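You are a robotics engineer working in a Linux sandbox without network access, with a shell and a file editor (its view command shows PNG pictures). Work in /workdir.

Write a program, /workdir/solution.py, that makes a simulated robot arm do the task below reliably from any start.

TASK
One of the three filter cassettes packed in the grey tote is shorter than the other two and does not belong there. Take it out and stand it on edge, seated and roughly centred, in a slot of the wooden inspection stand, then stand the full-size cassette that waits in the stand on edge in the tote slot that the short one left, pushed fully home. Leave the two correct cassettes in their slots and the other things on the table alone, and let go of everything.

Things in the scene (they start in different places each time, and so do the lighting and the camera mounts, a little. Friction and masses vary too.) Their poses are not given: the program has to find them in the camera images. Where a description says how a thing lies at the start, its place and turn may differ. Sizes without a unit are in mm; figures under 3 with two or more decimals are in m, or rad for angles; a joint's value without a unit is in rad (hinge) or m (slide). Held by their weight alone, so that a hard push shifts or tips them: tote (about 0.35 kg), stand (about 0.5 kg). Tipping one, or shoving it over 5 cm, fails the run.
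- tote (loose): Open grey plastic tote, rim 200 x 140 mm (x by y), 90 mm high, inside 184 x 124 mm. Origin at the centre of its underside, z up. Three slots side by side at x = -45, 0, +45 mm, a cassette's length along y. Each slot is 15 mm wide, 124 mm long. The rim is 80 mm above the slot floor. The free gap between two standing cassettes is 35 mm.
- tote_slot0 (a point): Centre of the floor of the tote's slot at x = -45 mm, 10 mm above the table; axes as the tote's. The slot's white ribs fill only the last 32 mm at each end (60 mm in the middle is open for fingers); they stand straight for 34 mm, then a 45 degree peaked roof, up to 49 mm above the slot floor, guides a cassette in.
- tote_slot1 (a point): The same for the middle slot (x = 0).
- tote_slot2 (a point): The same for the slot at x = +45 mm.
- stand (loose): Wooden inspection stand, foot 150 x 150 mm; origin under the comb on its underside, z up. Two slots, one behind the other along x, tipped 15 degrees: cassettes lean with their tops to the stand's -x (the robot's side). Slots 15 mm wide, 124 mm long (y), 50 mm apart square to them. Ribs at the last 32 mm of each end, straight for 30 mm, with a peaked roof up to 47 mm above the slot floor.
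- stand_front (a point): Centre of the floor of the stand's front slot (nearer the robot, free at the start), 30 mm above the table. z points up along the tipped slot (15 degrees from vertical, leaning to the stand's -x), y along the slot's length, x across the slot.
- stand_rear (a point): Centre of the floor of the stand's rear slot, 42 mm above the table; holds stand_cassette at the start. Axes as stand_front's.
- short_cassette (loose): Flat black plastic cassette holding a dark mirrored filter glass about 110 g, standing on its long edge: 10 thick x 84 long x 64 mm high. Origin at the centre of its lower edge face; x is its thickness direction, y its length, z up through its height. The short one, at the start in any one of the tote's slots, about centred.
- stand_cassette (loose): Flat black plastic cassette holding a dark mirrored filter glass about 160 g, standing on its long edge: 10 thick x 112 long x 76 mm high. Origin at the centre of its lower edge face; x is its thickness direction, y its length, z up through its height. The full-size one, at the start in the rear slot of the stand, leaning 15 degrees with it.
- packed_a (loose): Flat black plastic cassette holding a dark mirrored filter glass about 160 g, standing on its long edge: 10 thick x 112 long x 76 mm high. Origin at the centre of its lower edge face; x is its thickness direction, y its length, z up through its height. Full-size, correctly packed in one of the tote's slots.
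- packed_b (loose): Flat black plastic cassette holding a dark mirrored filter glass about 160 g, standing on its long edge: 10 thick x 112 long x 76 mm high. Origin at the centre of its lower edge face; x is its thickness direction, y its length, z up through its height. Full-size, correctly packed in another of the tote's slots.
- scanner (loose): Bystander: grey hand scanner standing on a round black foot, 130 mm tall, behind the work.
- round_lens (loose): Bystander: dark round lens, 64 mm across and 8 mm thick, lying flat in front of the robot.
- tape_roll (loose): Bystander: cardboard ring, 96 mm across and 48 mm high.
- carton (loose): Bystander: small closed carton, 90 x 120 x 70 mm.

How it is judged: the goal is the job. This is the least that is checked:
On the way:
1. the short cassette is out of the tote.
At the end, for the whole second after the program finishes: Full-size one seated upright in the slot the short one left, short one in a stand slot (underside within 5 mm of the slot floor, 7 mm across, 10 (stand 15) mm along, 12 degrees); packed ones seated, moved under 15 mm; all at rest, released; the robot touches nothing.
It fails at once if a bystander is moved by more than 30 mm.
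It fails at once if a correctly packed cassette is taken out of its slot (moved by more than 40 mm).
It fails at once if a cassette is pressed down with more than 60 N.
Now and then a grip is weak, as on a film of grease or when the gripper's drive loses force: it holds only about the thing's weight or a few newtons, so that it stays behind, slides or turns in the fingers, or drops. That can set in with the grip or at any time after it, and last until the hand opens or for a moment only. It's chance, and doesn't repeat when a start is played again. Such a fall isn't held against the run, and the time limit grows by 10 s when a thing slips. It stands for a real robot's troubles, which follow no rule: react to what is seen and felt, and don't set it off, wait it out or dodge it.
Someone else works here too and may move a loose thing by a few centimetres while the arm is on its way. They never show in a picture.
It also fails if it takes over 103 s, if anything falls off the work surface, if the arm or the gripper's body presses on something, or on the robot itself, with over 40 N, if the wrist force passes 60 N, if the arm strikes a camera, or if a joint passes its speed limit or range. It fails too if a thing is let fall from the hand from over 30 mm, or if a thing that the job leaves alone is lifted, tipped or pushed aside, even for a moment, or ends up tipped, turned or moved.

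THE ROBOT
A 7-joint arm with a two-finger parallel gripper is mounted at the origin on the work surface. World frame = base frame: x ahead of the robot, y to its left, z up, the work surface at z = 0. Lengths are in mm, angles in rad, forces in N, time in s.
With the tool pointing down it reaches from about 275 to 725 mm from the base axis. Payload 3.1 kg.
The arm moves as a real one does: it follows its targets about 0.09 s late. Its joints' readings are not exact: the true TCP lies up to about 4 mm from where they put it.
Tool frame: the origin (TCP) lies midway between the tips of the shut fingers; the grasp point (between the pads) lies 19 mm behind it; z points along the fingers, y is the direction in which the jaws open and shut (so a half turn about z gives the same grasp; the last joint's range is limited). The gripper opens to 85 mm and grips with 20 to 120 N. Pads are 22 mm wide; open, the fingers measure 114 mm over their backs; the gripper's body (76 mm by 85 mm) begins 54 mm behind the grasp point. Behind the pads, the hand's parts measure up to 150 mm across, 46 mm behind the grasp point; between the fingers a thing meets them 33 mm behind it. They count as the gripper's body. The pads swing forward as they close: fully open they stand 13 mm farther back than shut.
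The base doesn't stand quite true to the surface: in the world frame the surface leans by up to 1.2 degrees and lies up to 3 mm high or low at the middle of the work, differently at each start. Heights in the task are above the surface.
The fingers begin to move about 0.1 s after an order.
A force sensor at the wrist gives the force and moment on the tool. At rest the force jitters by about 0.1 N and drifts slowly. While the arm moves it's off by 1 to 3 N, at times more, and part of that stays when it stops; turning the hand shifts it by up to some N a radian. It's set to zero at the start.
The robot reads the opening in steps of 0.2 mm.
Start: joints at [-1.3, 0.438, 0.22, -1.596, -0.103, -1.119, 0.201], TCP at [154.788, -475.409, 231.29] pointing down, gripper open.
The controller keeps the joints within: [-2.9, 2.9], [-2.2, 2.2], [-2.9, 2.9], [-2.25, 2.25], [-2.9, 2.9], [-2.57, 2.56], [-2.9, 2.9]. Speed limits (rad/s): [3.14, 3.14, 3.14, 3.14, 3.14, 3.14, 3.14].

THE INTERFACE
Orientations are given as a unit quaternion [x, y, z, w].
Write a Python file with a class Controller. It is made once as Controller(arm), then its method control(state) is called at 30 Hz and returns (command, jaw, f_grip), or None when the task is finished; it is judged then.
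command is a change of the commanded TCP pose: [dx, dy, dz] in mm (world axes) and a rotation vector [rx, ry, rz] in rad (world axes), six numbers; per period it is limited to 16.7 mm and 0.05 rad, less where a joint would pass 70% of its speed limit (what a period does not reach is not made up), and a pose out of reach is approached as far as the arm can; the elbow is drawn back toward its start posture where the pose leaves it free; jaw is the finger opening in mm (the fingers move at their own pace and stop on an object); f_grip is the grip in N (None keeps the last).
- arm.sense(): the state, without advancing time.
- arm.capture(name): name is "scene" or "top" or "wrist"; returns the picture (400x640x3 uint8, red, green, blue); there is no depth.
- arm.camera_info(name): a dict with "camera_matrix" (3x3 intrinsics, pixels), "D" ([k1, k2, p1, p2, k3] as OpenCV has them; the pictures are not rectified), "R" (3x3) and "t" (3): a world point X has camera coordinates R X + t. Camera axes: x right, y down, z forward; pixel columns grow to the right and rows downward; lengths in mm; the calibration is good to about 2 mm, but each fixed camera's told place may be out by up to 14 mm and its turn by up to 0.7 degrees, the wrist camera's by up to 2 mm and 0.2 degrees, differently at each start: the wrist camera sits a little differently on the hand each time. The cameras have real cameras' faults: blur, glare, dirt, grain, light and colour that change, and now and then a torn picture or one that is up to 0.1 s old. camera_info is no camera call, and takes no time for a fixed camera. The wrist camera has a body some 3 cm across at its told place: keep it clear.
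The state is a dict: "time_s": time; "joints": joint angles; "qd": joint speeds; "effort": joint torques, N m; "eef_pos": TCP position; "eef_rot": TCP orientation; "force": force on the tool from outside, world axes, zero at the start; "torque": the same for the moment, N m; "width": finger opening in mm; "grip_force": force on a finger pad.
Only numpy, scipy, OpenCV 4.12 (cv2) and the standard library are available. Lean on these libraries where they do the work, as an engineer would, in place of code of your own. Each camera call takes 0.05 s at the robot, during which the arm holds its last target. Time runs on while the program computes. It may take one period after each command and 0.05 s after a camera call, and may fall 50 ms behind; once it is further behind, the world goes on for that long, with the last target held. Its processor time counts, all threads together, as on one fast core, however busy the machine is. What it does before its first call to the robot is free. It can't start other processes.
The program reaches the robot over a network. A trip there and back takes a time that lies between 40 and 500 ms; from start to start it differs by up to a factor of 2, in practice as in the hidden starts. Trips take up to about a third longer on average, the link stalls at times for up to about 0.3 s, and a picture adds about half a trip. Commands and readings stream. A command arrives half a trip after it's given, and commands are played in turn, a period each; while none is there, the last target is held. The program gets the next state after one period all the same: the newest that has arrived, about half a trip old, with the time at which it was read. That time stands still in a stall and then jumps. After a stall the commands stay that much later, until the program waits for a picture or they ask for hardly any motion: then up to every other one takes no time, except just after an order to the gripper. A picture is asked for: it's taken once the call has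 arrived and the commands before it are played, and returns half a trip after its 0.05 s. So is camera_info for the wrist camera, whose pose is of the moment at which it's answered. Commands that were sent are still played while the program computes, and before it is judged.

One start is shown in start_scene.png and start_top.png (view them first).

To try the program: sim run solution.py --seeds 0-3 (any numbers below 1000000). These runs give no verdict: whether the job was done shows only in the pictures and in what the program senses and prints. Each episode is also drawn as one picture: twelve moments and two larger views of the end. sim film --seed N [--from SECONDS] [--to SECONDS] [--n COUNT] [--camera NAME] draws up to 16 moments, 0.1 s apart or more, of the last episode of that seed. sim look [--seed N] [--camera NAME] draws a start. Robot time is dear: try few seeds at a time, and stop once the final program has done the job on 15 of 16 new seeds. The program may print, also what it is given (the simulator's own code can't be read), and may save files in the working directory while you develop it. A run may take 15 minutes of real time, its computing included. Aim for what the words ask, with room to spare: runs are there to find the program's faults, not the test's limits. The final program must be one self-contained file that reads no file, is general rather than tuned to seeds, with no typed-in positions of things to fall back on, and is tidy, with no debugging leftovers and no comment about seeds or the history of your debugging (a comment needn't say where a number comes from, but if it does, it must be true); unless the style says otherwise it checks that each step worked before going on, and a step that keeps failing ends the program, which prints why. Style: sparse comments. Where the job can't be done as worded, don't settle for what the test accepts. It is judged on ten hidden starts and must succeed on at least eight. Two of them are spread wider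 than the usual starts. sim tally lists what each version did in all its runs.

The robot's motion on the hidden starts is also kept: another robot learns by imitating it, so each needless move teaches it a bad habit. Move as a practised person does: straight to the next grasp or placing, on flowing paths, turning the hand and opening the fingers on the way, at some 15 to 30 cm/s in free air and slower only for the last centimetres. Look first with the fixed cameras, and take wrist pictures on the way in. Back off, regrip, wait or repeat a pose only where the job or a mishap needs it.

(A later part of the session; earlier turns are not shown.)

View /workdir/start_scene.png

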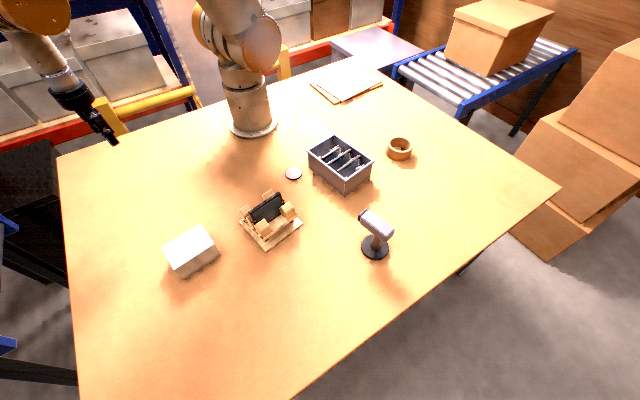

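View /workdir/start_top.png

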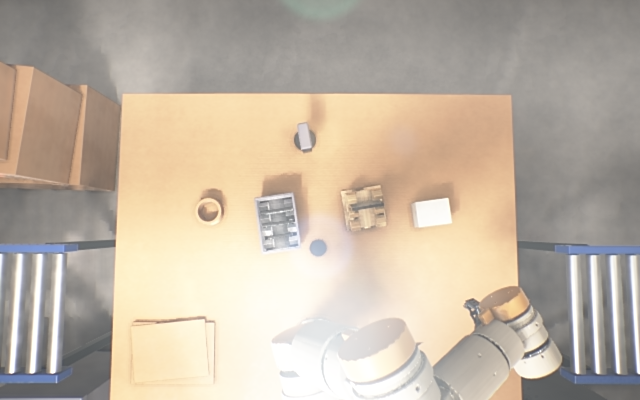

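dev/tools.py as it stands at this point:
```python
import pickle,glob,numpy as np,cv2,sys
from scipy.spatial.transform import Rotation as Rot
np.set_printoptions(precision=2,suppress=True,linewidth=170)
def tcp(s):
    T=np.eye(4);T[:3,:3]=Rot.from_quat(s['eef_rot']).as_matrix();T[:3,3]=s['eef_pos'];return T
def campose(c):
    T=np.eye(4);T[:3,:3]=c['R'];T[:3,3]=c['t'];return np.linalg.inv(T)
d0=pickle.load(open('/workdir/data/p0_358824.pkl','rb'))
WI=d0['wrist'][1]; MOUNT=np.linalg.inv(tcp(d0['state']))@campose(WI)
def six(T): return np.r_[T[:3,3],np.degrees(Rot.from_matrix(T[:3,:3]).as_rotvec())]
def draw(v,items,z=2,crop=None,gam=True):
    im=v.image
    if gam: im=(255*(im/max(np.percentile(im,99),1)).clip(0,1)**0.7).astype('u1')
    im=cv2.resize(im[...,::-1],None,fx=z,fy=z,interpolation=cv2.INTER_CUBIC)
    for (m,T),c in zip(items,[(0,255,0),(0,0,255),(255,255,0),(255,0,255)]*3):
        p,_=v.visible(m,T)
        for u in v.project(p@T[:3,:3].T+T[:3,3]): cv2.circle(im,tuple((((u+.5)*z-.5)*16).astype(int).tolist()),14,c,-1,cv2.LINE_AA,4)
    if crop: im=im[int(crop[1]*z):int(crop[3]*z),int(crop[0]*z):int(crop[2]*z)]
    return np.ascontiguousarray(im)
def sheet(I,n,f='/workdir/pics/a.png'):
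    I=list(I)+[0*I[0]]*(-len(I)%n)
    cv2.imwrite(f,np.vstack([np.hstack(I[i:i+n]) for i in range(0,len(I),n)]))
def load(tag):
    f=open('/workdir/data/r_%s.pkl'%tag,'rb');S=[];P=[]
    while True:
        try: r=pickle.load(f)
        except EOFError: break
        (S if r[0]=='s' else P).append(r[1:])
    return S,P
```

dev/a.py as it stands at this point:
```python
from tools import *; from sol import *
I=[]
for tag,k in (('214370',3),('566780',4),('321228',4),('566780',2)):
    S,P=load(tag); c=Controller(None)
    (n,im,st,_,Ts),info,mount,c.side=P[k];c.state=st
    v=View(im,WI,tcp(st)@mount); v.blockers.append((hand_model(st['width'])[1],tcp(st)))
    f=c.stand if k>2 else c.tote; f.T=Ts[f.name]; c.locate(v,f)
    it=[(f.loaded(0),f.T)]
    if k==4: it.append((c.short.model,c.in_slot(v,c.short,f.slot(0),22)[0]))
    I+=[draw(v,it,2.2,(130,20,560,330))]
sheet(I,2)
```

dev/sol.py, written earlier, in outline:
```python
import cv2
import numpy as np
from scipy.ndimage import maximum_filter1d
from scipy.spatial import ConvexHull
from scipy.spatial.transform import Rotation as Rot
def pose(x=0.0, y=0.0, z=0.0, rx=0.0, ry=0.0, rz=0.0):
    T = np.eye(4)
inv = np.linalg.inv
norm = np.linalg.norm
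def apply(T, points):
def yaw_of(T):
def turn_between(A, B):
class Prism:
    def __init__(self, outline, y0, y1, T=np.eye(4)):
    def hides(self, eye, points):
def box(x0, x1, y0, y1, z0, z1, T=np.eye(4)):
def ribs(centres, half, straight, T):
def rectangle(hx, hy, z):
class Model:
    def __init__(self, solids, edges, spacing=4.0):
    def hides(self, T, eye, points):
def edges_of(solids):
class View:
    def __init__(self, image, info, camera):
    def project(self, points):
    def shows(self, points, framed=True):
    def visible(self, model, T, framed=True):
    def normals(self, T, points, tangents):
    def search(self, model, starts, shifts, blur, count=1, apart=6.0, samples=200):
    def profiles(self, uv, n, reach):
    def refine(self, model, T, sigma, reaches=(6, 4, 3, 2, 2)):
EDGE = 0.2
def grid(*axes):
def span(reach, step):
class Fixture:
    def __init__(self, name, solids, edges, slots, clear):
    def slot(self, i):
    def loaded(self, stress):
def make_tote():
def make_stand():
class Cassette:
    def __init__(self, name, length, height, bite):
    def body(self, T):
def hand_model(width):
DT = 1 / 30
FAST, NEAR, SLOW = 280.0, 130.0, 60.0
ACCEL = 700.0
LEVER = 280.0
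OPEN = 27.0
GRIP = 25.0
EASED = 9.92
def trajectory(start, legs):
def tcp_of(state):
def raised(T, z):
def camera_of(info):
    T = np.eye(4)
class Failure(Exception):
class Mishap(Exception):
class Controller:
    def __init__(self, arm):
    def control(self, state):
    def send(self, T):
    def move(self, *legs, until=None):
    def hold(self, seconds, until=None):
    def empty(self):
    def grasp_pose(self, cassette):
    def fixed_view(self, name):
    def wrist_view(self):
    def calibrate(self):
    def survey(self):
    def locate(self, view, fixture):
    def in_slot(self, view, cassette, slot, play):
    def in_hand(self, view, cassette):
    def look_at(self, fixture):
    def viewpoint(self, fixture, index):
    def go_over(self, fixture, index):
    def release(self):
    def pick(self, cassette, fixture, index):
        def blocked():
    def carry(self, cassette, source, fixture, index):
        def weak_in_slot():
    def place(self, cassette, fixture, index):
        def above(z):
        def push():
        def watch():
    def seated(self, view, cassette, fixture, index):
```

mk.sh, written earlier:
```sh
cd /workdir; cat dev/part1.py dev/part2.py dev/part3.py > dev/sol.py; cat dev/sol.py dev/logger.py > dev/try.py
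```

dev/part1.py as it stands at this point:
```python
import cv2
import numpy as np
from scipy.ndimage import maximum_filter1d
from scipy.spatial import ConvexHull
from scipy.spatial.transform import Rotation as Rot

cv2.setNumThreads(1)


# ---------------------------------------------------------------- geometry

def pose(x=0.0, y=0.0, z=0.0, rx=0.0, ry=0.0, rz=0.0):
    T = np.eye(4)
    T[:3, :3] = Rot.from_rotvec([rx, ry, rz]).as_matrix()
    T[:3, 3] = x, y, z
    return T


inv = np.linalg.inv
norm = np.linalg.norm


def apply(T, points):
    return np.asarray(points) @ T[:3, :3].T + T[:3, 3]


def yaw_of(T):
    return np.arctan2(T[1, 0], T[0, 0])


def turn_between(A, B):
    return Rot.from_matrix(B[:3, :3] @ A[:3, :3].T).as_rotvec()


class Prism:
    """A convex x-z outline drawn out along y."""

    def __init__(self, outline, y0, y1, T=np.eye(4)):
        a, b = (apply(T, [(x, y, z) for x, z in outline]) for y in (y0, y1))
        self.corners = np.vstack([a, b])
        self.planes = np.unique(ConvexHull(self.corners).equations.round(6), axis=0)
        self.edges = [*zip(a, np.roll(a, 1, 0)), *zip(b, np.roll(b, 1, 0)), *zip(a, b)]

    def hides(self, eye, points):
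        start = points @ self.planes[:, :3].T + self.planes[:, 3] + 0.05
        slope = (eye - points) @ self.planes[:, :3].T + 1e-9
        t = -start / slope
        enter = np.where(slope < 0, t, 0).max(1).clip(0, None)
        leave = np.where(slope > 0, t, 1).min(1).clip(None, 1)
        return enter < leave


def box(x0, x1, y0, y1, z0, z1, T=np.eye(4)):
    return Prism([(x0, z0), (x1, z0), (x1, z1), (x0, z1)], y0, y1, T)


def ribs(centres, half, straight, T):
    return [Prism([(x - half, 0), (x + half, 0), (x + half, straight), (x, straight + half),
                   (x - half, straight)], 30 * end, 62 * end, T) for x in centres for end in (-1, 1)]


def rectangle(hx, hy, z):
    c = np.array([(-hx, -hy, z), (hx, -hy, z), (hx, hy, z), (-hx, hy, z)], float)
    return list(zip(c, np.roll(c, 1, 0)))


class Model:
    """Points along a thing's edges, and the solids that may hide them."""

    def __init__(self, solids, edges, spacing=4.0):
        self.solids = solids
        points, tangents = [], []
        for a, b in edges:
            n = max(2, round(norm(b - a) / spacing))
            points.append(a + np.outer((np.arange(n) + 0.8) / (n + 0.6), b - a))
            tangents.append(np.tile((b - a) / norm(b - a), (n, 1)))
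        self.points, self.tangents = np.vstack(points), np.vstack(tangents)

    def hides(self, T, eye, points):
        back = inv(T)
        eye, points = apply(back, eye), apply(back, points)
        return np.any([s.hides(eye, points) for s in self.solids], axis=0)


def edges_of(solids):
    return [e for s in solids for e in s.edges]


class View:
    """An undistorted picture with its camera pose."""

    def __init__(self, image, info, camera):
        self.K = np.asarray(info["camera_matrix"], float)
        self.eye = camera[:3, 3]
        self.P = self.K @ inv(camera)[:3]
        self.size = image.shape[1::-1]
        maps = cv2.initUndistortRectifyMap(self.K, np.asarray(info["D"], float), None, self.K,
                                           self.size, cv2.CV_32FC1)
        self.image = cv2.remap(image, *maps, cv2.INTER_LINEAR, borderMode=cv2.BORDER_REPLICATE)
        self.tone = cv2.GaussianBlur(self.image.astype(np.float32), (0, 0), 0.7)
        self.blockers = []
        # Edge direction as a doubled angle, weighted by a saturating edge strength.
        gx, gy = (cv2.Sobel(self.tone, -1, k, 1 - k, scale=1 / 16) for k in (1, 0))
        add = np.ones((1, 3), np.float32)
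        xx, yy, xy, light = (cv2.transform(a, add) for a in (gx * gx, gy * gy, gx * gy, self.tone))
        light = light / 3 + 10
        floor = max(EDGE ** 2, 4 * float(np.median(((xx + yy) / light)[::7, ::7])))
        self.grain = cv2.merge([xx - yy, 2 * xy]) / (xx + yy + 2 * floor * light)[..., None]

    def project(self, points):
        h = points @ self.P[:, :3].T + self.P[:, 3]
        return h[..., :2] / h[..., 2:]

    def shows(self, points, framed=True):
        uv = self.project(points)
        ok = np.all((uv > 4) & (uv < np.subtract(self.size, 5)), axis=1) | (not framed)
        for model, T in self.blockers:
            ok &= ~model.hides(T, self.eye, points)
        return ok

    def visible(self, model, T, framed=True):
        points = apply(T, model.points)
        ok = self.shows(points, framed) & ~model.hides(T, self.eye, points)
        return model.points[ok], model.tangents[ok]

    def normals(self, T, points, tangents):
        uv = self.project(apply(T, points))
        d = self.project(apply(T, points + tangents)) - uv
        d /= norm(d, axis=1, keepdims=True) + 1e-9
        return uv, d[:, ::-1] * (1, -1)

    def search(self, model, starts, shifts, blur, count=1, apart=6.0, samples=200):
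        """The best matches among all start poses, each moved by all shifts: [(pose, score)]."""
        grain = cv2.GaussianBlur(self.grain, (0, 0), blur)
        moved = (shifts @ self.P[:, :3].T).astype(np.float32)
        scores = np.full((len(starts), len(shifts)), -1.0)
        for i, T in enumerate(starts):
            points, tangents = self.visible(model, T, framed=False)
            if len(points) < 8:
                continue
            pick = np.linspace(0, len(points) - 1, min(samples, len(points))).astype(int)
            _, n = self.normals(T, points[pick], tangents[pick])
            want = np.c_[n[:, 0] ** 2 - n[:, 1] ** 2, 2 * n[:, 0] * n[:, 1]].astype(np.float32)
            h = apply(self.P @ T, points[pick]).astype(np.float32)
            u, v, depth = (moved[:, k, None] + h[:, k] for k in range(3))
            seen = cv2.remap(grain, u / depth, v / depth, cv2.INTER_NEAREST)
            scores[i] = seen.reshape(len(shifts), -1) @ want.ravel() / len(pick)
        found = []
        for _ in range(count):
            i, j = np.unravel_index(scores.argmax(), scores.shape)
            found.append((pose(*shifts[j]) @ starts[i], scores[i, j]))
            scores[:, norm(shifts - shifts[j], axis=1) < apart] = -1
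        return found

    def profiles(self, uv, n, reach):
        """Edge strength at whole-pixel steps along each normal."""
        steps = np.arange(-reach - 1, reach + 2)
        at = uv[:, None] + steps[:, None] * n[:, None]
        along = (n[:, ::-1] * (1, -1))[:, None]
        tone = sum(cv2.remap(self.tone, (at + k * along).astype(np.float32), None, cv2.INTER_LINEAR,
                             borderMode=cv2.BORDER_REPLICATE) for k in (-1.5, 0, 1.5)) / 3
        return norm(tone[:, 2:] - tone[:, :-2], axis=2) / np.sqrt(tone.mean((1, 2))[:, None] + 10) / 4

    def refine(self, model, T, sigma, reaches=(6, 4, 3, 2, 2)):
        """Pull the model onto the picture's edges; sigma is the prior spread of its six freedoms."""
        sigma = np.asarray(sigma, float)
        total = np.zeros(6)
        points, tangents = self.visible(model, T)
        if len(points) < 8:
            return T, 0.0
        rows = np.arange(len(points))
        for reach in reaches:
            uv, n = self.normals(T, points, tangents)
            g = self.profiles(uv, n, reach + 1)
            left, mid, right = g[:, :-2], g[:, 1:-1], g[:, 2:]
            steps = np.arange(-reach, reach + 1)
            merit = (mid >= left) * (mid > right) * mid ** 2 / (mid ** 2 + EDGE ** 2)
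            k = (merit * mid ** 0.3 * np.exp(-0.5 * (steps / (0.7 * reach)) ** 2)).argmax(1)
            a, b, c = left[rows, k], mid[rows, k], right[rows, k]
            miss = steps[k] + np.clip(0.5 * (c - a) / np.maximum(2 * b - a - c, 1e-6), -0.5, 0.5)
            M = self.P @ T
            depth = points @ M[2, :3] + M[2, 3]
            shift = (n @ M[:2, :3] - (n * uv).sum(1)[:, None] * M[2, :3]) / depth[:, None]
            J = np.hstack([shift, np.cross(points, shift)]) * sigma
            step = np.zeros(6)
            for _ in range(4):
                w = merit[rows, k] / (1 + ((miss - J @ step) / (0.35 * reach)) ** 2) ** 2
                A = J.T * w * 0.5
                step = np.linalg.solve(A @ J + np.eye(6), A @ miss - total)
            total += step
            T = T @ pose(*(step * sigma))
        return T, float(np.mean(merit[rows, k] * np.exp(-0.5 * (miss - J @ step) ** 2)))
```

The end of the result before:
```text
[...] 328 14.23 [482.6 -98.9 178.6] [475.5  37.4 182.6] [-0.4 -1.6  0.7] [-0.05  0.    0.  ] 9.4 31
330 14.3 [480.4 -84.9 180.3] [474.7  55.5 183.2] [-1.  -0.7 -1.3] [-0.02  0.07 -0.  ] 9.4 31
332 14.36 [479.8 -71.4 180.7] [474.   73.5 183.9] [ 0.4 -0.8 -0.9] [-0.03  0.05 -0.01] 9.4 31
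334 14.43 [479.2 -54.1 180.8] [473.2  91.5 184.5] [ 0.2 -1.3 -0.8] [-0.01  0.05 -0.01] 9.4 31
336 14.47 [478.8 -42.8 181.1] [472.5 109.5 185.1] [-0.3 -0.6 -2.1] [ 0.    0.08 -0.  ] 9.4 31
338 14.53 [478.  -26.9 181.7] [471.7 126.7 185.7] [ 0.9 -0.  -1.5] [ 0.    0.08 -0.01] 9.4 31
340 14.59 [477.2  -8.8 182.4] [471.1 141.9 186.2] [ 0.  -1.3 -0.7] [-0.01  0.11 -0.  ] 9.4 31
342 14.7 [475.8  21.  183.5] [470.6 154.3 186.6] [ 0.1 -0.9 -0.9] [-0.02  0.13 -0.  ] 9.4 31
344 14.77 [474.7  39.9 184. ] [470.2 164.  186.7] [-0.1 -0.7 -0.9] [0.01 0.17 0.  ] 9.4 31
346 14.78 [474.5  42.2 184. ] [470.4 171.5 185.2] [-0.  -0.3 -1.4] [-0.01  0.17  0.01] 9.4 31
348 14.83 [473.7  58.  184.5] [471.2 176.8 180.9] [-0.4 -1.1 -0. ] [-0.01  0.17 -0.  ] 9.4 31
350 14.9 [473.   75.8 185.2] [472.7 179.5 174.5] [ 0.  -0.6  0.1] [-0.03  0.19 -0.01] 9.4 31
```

```bash
cd /workdir; cat > dev/drop.py <<'E'

_D=Controller
class Controller(_D):
    _done=False; _left=0
    def control(s,st):
        r=_D.control(s,st)
        if r is None: return r
        tag=int(abs(s.arm.info['top']['t'][0])*1e4)
        which,frac=DROP
        if not s._done and s.jaw==0 and st['width']<11 and s.target[2,3]>150 and (s.stand.holds[0] is not None)==which:
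            a,b=s.tote.T[:2,3],s.stand.T[:2,3]
            if which: a,b=b,a
            if (s.target[:2,3]-a)@(b-a)/((b-a)@(b-a))>frac: s._done=True; s._left=8
        if s._left: s._left-=1; return r[0],10.3,r[2]
        return r
E
sh dev/mk.sh; (cat dev/try.py; echo "DROP=(0,0.25)"; cat dev/drop.py) > dev/try_drop.py; sim run dev/try_drop.py --seeds 7
```

```text
seed 7: ran (17.52 s, 0.6 s of it while the program computed)
  peaks (forces smoothed over 0.04 s; joint_speed as a share of its limit): {'wrist_N': 3.94, 'joint_speed': 0.26}
  printed:
    TAG 321228
    pads [-1.2  -1.4  -1.18] 0.9
    top tote [ 580. -150.] -5.0 0.44 0.28
    top stand [600. 190.] 10.0 0.34 0.22
    5.6 tote [-1.7  5.1 -3.2] [ 578.8 -144.8   -3.2] [ 0.9  0.  -9.8] [0.65 0.56 0.54 0.71 0.71 0.73]
      SHORT 2 [-0.23 -0.66  0.8 ] side -1
      grip 9.435 30 [-1.8 -0.1 -0.3]
    Mishap with the short cassette: it left the fingers.
    10.2417 [567.20404774  59.59608307 185.40245475]
    12.8 stand [ 2.6 -2.1  5.7] [601.8 193.6   2.5] [ 1.1 -0.2 10.6] [0.56 0.56 0.47 0.8  0.8  0.8 ]
        slot short [  4.8 -21.5  64. ] 0.04 0.41
    Giving up: lost
seed 7 drawn, picture: /workdir/pics/film_19_7.png
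1 run
```

```bash
cd /workdir; cp data/r_321228.pkl data/r_d1.pkl
(cat dev/try.py; echo "DROP=(1,0.3)"; cat dev/drop.py) > dev/try_drop.py; sim run dev/try_drop.py --seeds 8 | tail -8;  cp data/r_445652.pkl data/r_d2.pkl
(cat dev/try.py; echo "DROP=(1,0.75)"; cat dev/drop.py) > dev/try_drop.py; sim run dev/try_drop.py --seeds 10 | tail -8;  cp data/r_203283.pkl data/r_d3.pkl
(cat dev/try.py; echo "DROP=(0,0.7)"; cat dev/drop.py) > dev/try_drop.py; sim run dev/try_drop.py --seeds 5 | tail -8;  cp data/r_336833.pkl data/r_d4.pkl
cat > dev/a.py <<'E'
from tools import *
sheet([p[0][1][...,::-1] for t in ('d1','d2','d3','d4') for p in load(t)[1][-3:]],3)
E
python3 dev/a.py
```

View /workdir/pics/a.png

```text
      grip 9.62 31 [-0.9  0.7 -2.5]
    Mishap with the full-size cassette: it left the fingers.
    23.8167 [540.94054084  -6.43577009 190.88015136]
    26.3 tote [-1.2 -2.1  0.1] [558.2 144.5  -3.6] [-0.3  0.5  9.5] [0.63 0.62 0.51 0.74 0.74 0.74]
        slot full- [ 3.5 -5.1 76. ] -0.09 0.47
    Giving up: lost
seed 8 drawn, picture: /workdir/pics/film_20_8.png
1 run
      grip 9.62 33 [-0.4 -0.  -1.6]
    Mishap with the full-size cassette: it left the fingers.
    25.35 [628.57677675 176.55016922 156.36233994]
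    27.5 tote [-0.2 -0.5  1.9] [ 5.844e+02  1.850e+02 -2.000e-01] [  0.1   0.4 -12.1] [0.69 0.67 0.56 0.72 0.72 0.73]
        slot full- [ 4.9 -6.  76. ] -0.23 0.68
    Giving up: lost
seed 10 drawn, picture: /workdir/pics/film_21_10.png
1 run
      grip 9.435 32 [ 1.  -0.5 -1. ]
    Mishap with the short cassette: it left the fingers.
    11.7667 [483.62388871  97.32827939 156.65149033]
    14.3 stand [3.3 0.4 6.8] [541.5  72.2  -1.9] [  1.    0.5 -15.9] [0.44 0.43 0.43 0.65 0.65 0.65]
        slot short [ -7.4 -19.1  64. ] 0.1 0.4
    Giving up: lost
seed 5 drawn, picture: /workdir/pics/film_22_5.png
1 run
```

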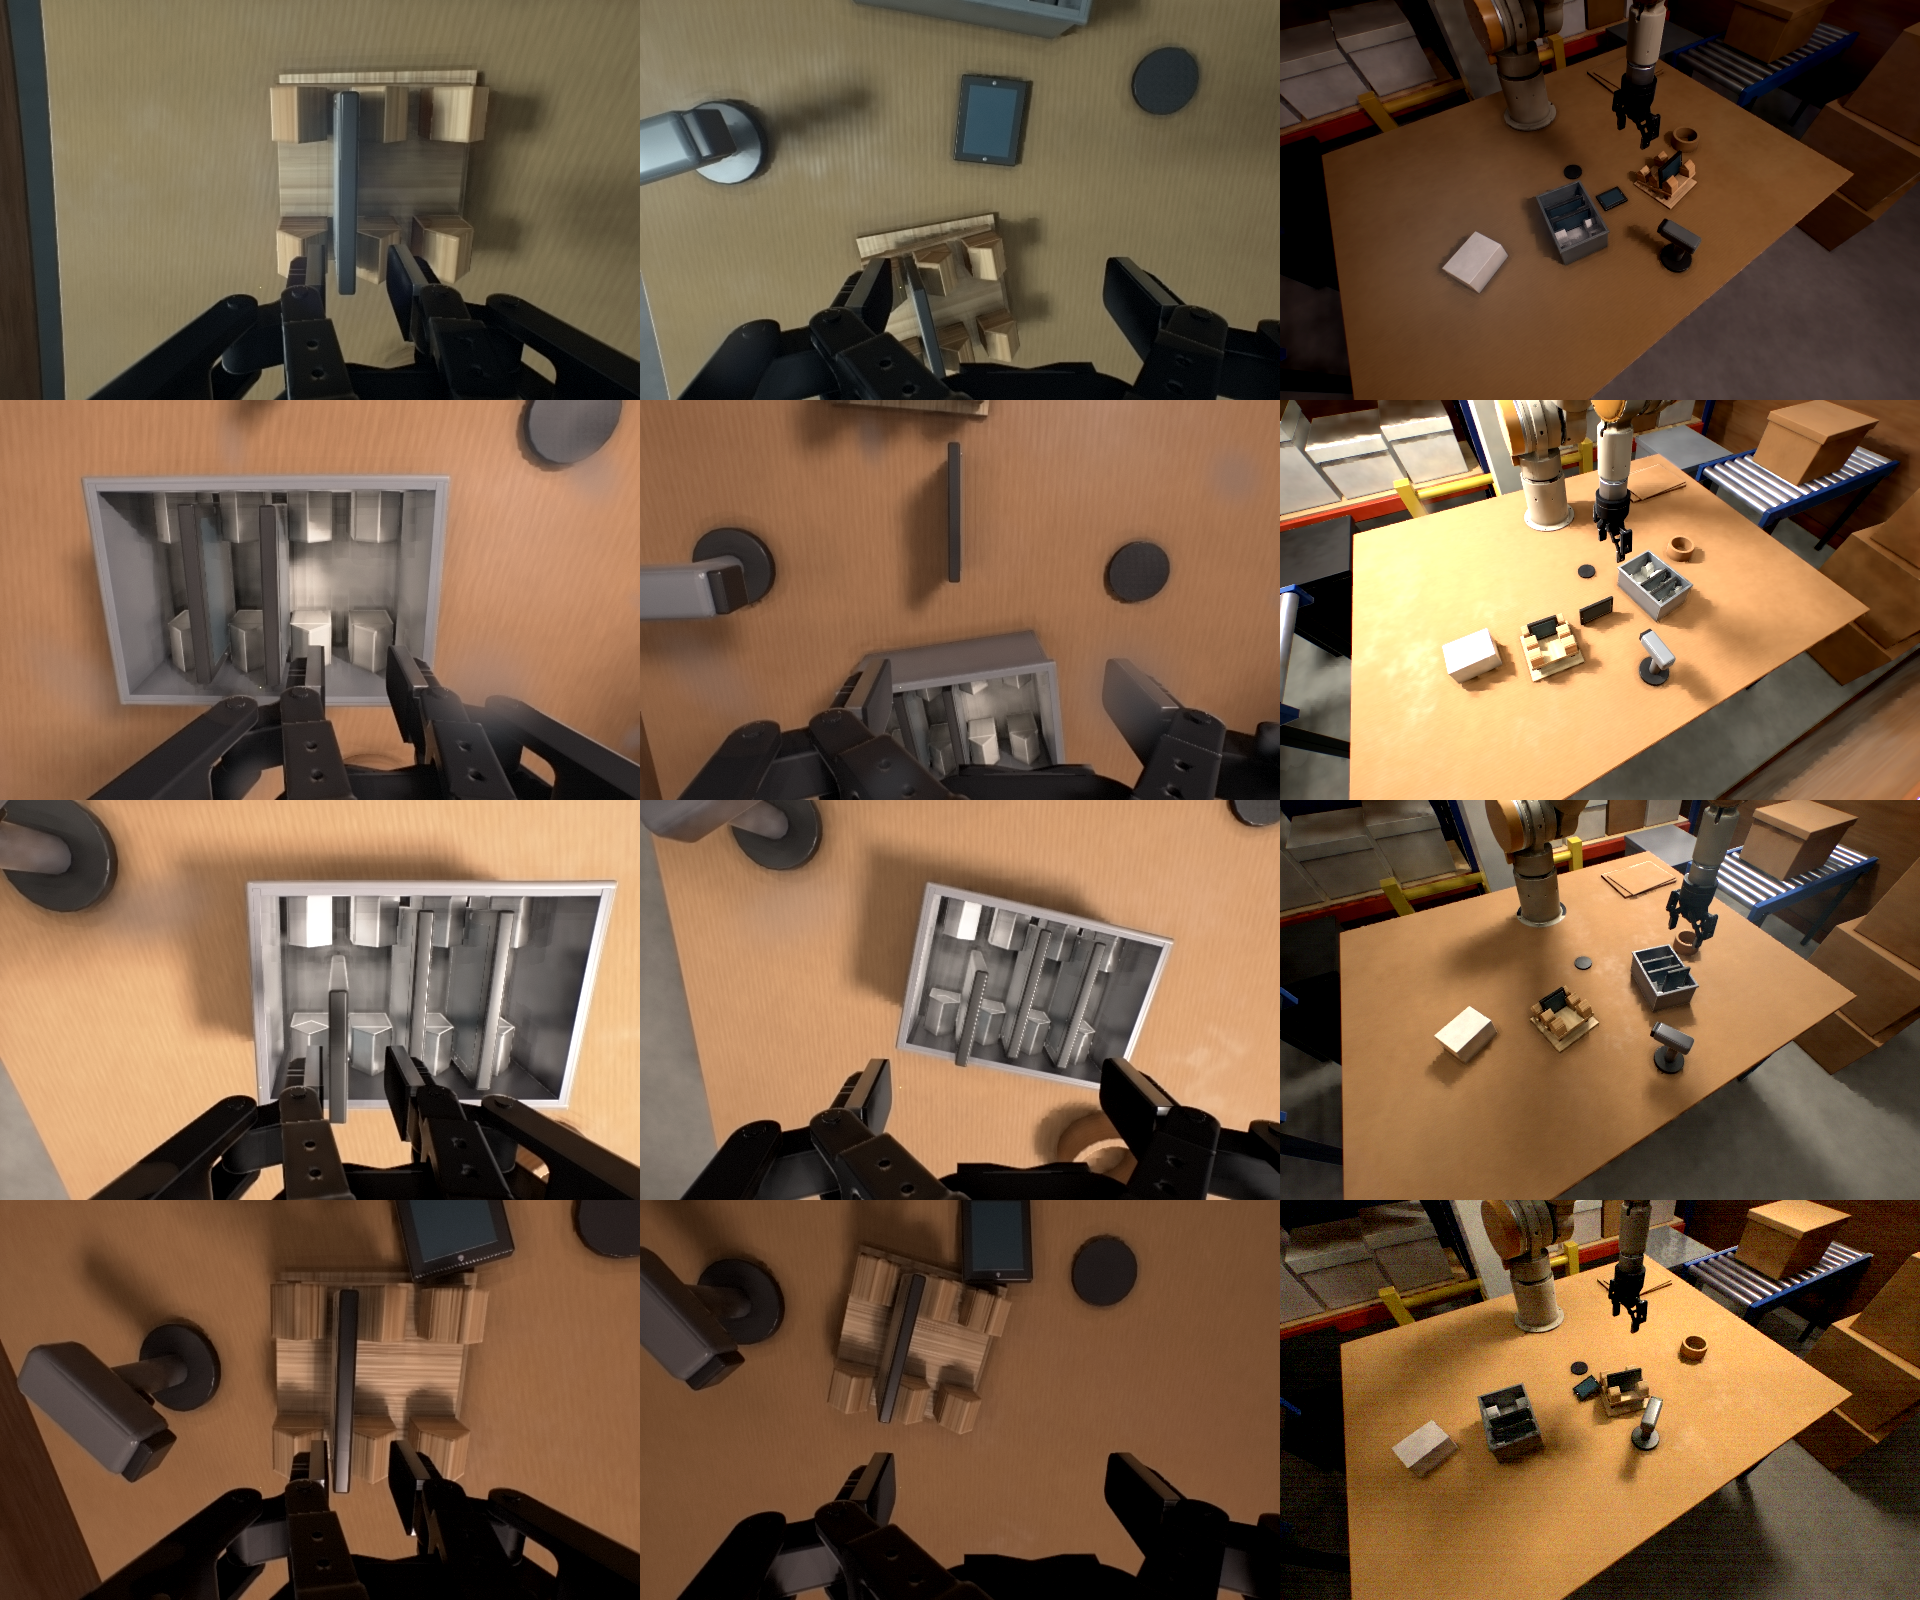

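```bash
cd /workdir; cat > dev/arm.py <<'E'
JOINT_AXES = np.array([(0, 0, 1), (0, 1, 0), (0, 0, 1), (0, -1, 0), (0, 0, 1), (0, -1, 0), (0, 0, 1)], float)
LINKS = np.array([(0, 0, 366), (0, 119.4, 416.7), (0, 0, 0), (0, -99.3, 326.8), (0, 0, 0), (0, -74, 360.3), (0, 0, 0)])
JOINT_RANGE = np.array([2.9, 2.2, 2.9, 2.25, 2.9, 2.56, 2.9])


def forward(joints):
    """The TCP pose and its Jacobian."""
    T, axes, origins = np.eye(4), [], []
    for axis, link, angle in zip(JOINT_AXES, LINKS, joints + (0, 0, 0, 0, 0, 0, np.pi)):
        axes.append(T[:3, :3] @ axis)
        origins.append(T[:3, 3])
        T = T @ pose(0, 0, 0, *axis * angle)
        T[:3, 3] = apply(T, link)
    return T, np.hstack([np.cross(axes, T[:3, 3] - origins), LEVER * np.array(axes)]).T
E
sed -i 's/T\[:3, :3\] = Rot.from_rotvec(\[rx, ry, rz\]).as_matrix()/T[:3, :3] = cv2.Rodrigues(np.array([rx, ry, rz], float))[0]/' dev/part1.py; sh dev/mk.sh
cat > dev/a.py <<'E'
from tools import *; from sol import *
exec(open('dev/arm.py').read())
log,_=pickle.load(open('data/p1_332226.pkl','rb'))
for S in ([l[0] for l in log],[s[0] for s in load('525279')[0]]):
  S=S[::5];q0=S[0]['joints']
  print(np.min([s['joints'] for s in S],0),np.max([s['joints'] for s in S],0))
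  for w in ((1,1,1,1,1,1,1),(0,0,1,0,0,0,0),(0,1,1,1,0,0,0),(0,1,1,1,1,1,0)):
    for g in (0,.03,.1,.3):
        q=q0.copy();E=[]
        for s in S:
            for _ in range(2):
                T,J=forward(q);G=tcp(s);e=np.r_[G[:3,3]-T[:3,3],LEVER*turn_between(T,G)];n=g*(q0-q)*w
                q=q+n+J.T@np.linalg.solve(J@J.T+25*np.eye(6),e-J@n)
            E.append(q-s['joints'])
        print(w,g,np.abs(E).max(0))
E
python3 dev/a.py
```

```text
[-1.3   0.14  0.09 -2.11 -0.28 -1.56  0.2 ] [ 0.38  0.87  0.51 -1.12  0.17 -0.44  2.66]
(1, 1, 1, 1, 1, 1, 1) 0 [0.4  0.1  0.56 0.21 0.27 0.06 0.29]
(1, 1, 1, 1, 1, 1, 1) 0.03 [0.18 0.05 0.23 0.1  0.11 0.02 0.11]
(1, 1, 1, 1, 1, 1, 1) 0.1 [0.2  0.05 0.25 0.09 0.08 0.01 0.08]
(1, 1, 1, 1, 1, 1, 1) 0.3 [0.21 0.06 0.26 0.08 0.12 0.01 0.09]
(0, 0, 1, 0, 0, 0, 0) 0 [0.4  0.1  0.56 0.21 0.27 0.06 0.29]
(0, 0, 1, 0, 0, 0, 0) 0.03 [0.15 0.05 0.21 0.1  0.14 0.02 0.14]
(0, 0, 1, 0, 0, 0, 0) 0.1 [0.14 0.04 0.2  0.08 0.09 0.03 0.1 ]
(0, 0, 1, 0, 0, 0, 0) 0.3 [0.19 0.06 0.28 0.12 0.14 0.05 0.14]
(0, 1, 1, 1, 0, 0, 0) 0 [0.4  0.1  0.56 0.21 0.27 0.06 0.29]
(0, 1, 1, 1, 0, 0, 0) 0.03 [0.1  0.03 0.12 0.06 0.09 0.02 0.09]
(0, 1, 1, 1, 0, 0, 0) 0.1 [0.07 0.02 0.09 0.04 0.04 0.01 0.04]
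(0, 1, 1, 1, 0, 0, 0) 0.3 [0.17 0.06 0.21 0.08 0.08 0.01 0.09]
(0, 1, 1, 1, 1, 1, 0) 0 [0.4  0.1  0.56 0.21 0.27 0.06 0.29]
(0, 1, 1, 1, 1, 1, 0) 0.03 [0.07 0.03 0.1  0.05 0.07 0.01 0.07]
(0, 1, 1, 1, 1, 1, 0) 0.1 [0.07 0.02 0.09 0.04 0.04 0.01 0.04]
(0, 1, 1, 1, 1, 1, 0) 0.3 [0.17 0.05 0.2  0.08 0.08 0.01 0.08]
[-1.3   0.28 -0.26 -2.   -0.32 -1.12  0.2 ] [ 1.    0.79  0.28 -1.6  -0.05 -0.28  2.86]
(1, 1, 1, 1, 1, 1, 1) 0 [0.41 0.16 0.51 0.22 0.66 0.03 0.58]
(1, 1, 1, 1, 1, 1, 1) 0.03 [0.29 0.25 0.47 0.22 0.63 0.12 0.53]
(1, 1, 1, 1, 1, 1, 1) 0.1 [0.27 0.26 0.48 0.24 0.77 0.17 0.68]
(1, 1, 1, 1, 1, 1, 1) 0.3 [0.25 0.24 0.45 0.26 0.84 0.17 0.73]
(0, 0, 1, 0, 0, 0, 0) 0 [0.41 0.16 0.51 0.22 0.66 0.03 0.58]
(0, 0, 1, 0, 0, 0, 0) 0.03 [0.41 0.16 0.51 0.22 0.65 0.03 0.57]
(0, 0, 1, 0, 0, 0, 0) 0.1 [0.46 0.18 0.59 0.27 0.83 0.04 0.71]
(0, 0, 1, 0, 0, 0, 0) 0.3 [0.52 0.21 0.65 0.31 1.06 0.07 0.9 ]
(0, 1, 1, 1, 0, 0, 0) 0 [0.41 0.16 0.51 0.22 0.66 0.03 0.58]
(0, 1, 1, 1, 0, 0, 0) 0.03 [0.27 0.12 0.34 0.16 0.45 0.04 0.39]
(0, 1, 1, 1, 0, 0, 0) 0.1 [0.26 0.12 0.33 0.15 0.44 0.03 0.39]
(0, 1, 1, 1, 0, 0, 0) 0.3 [0.28 0.13 0.37 0.18 0.54 0.04 0.48]
(0, 1, 1, 1, 1, 1, 0) 0 [0.41 0.16 0.51 0.22 0.66 0.03 0.58]
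(0, 1, 1, 1, 1, 1, 0) 0.03 [0.09 0.04 0.11 0.05 0.16 0.01 0.14]
(0, 1, 1, 1, 1, 1, 0) 0.1 [0.03 0.02 0.05 0.02 0.05 0.   0.04]
(0, 1, 1, 1, 1, 1, 0) 0.3 [0.09 0.04 0.11 0.04 0.11 0.01 0.1 ]
```

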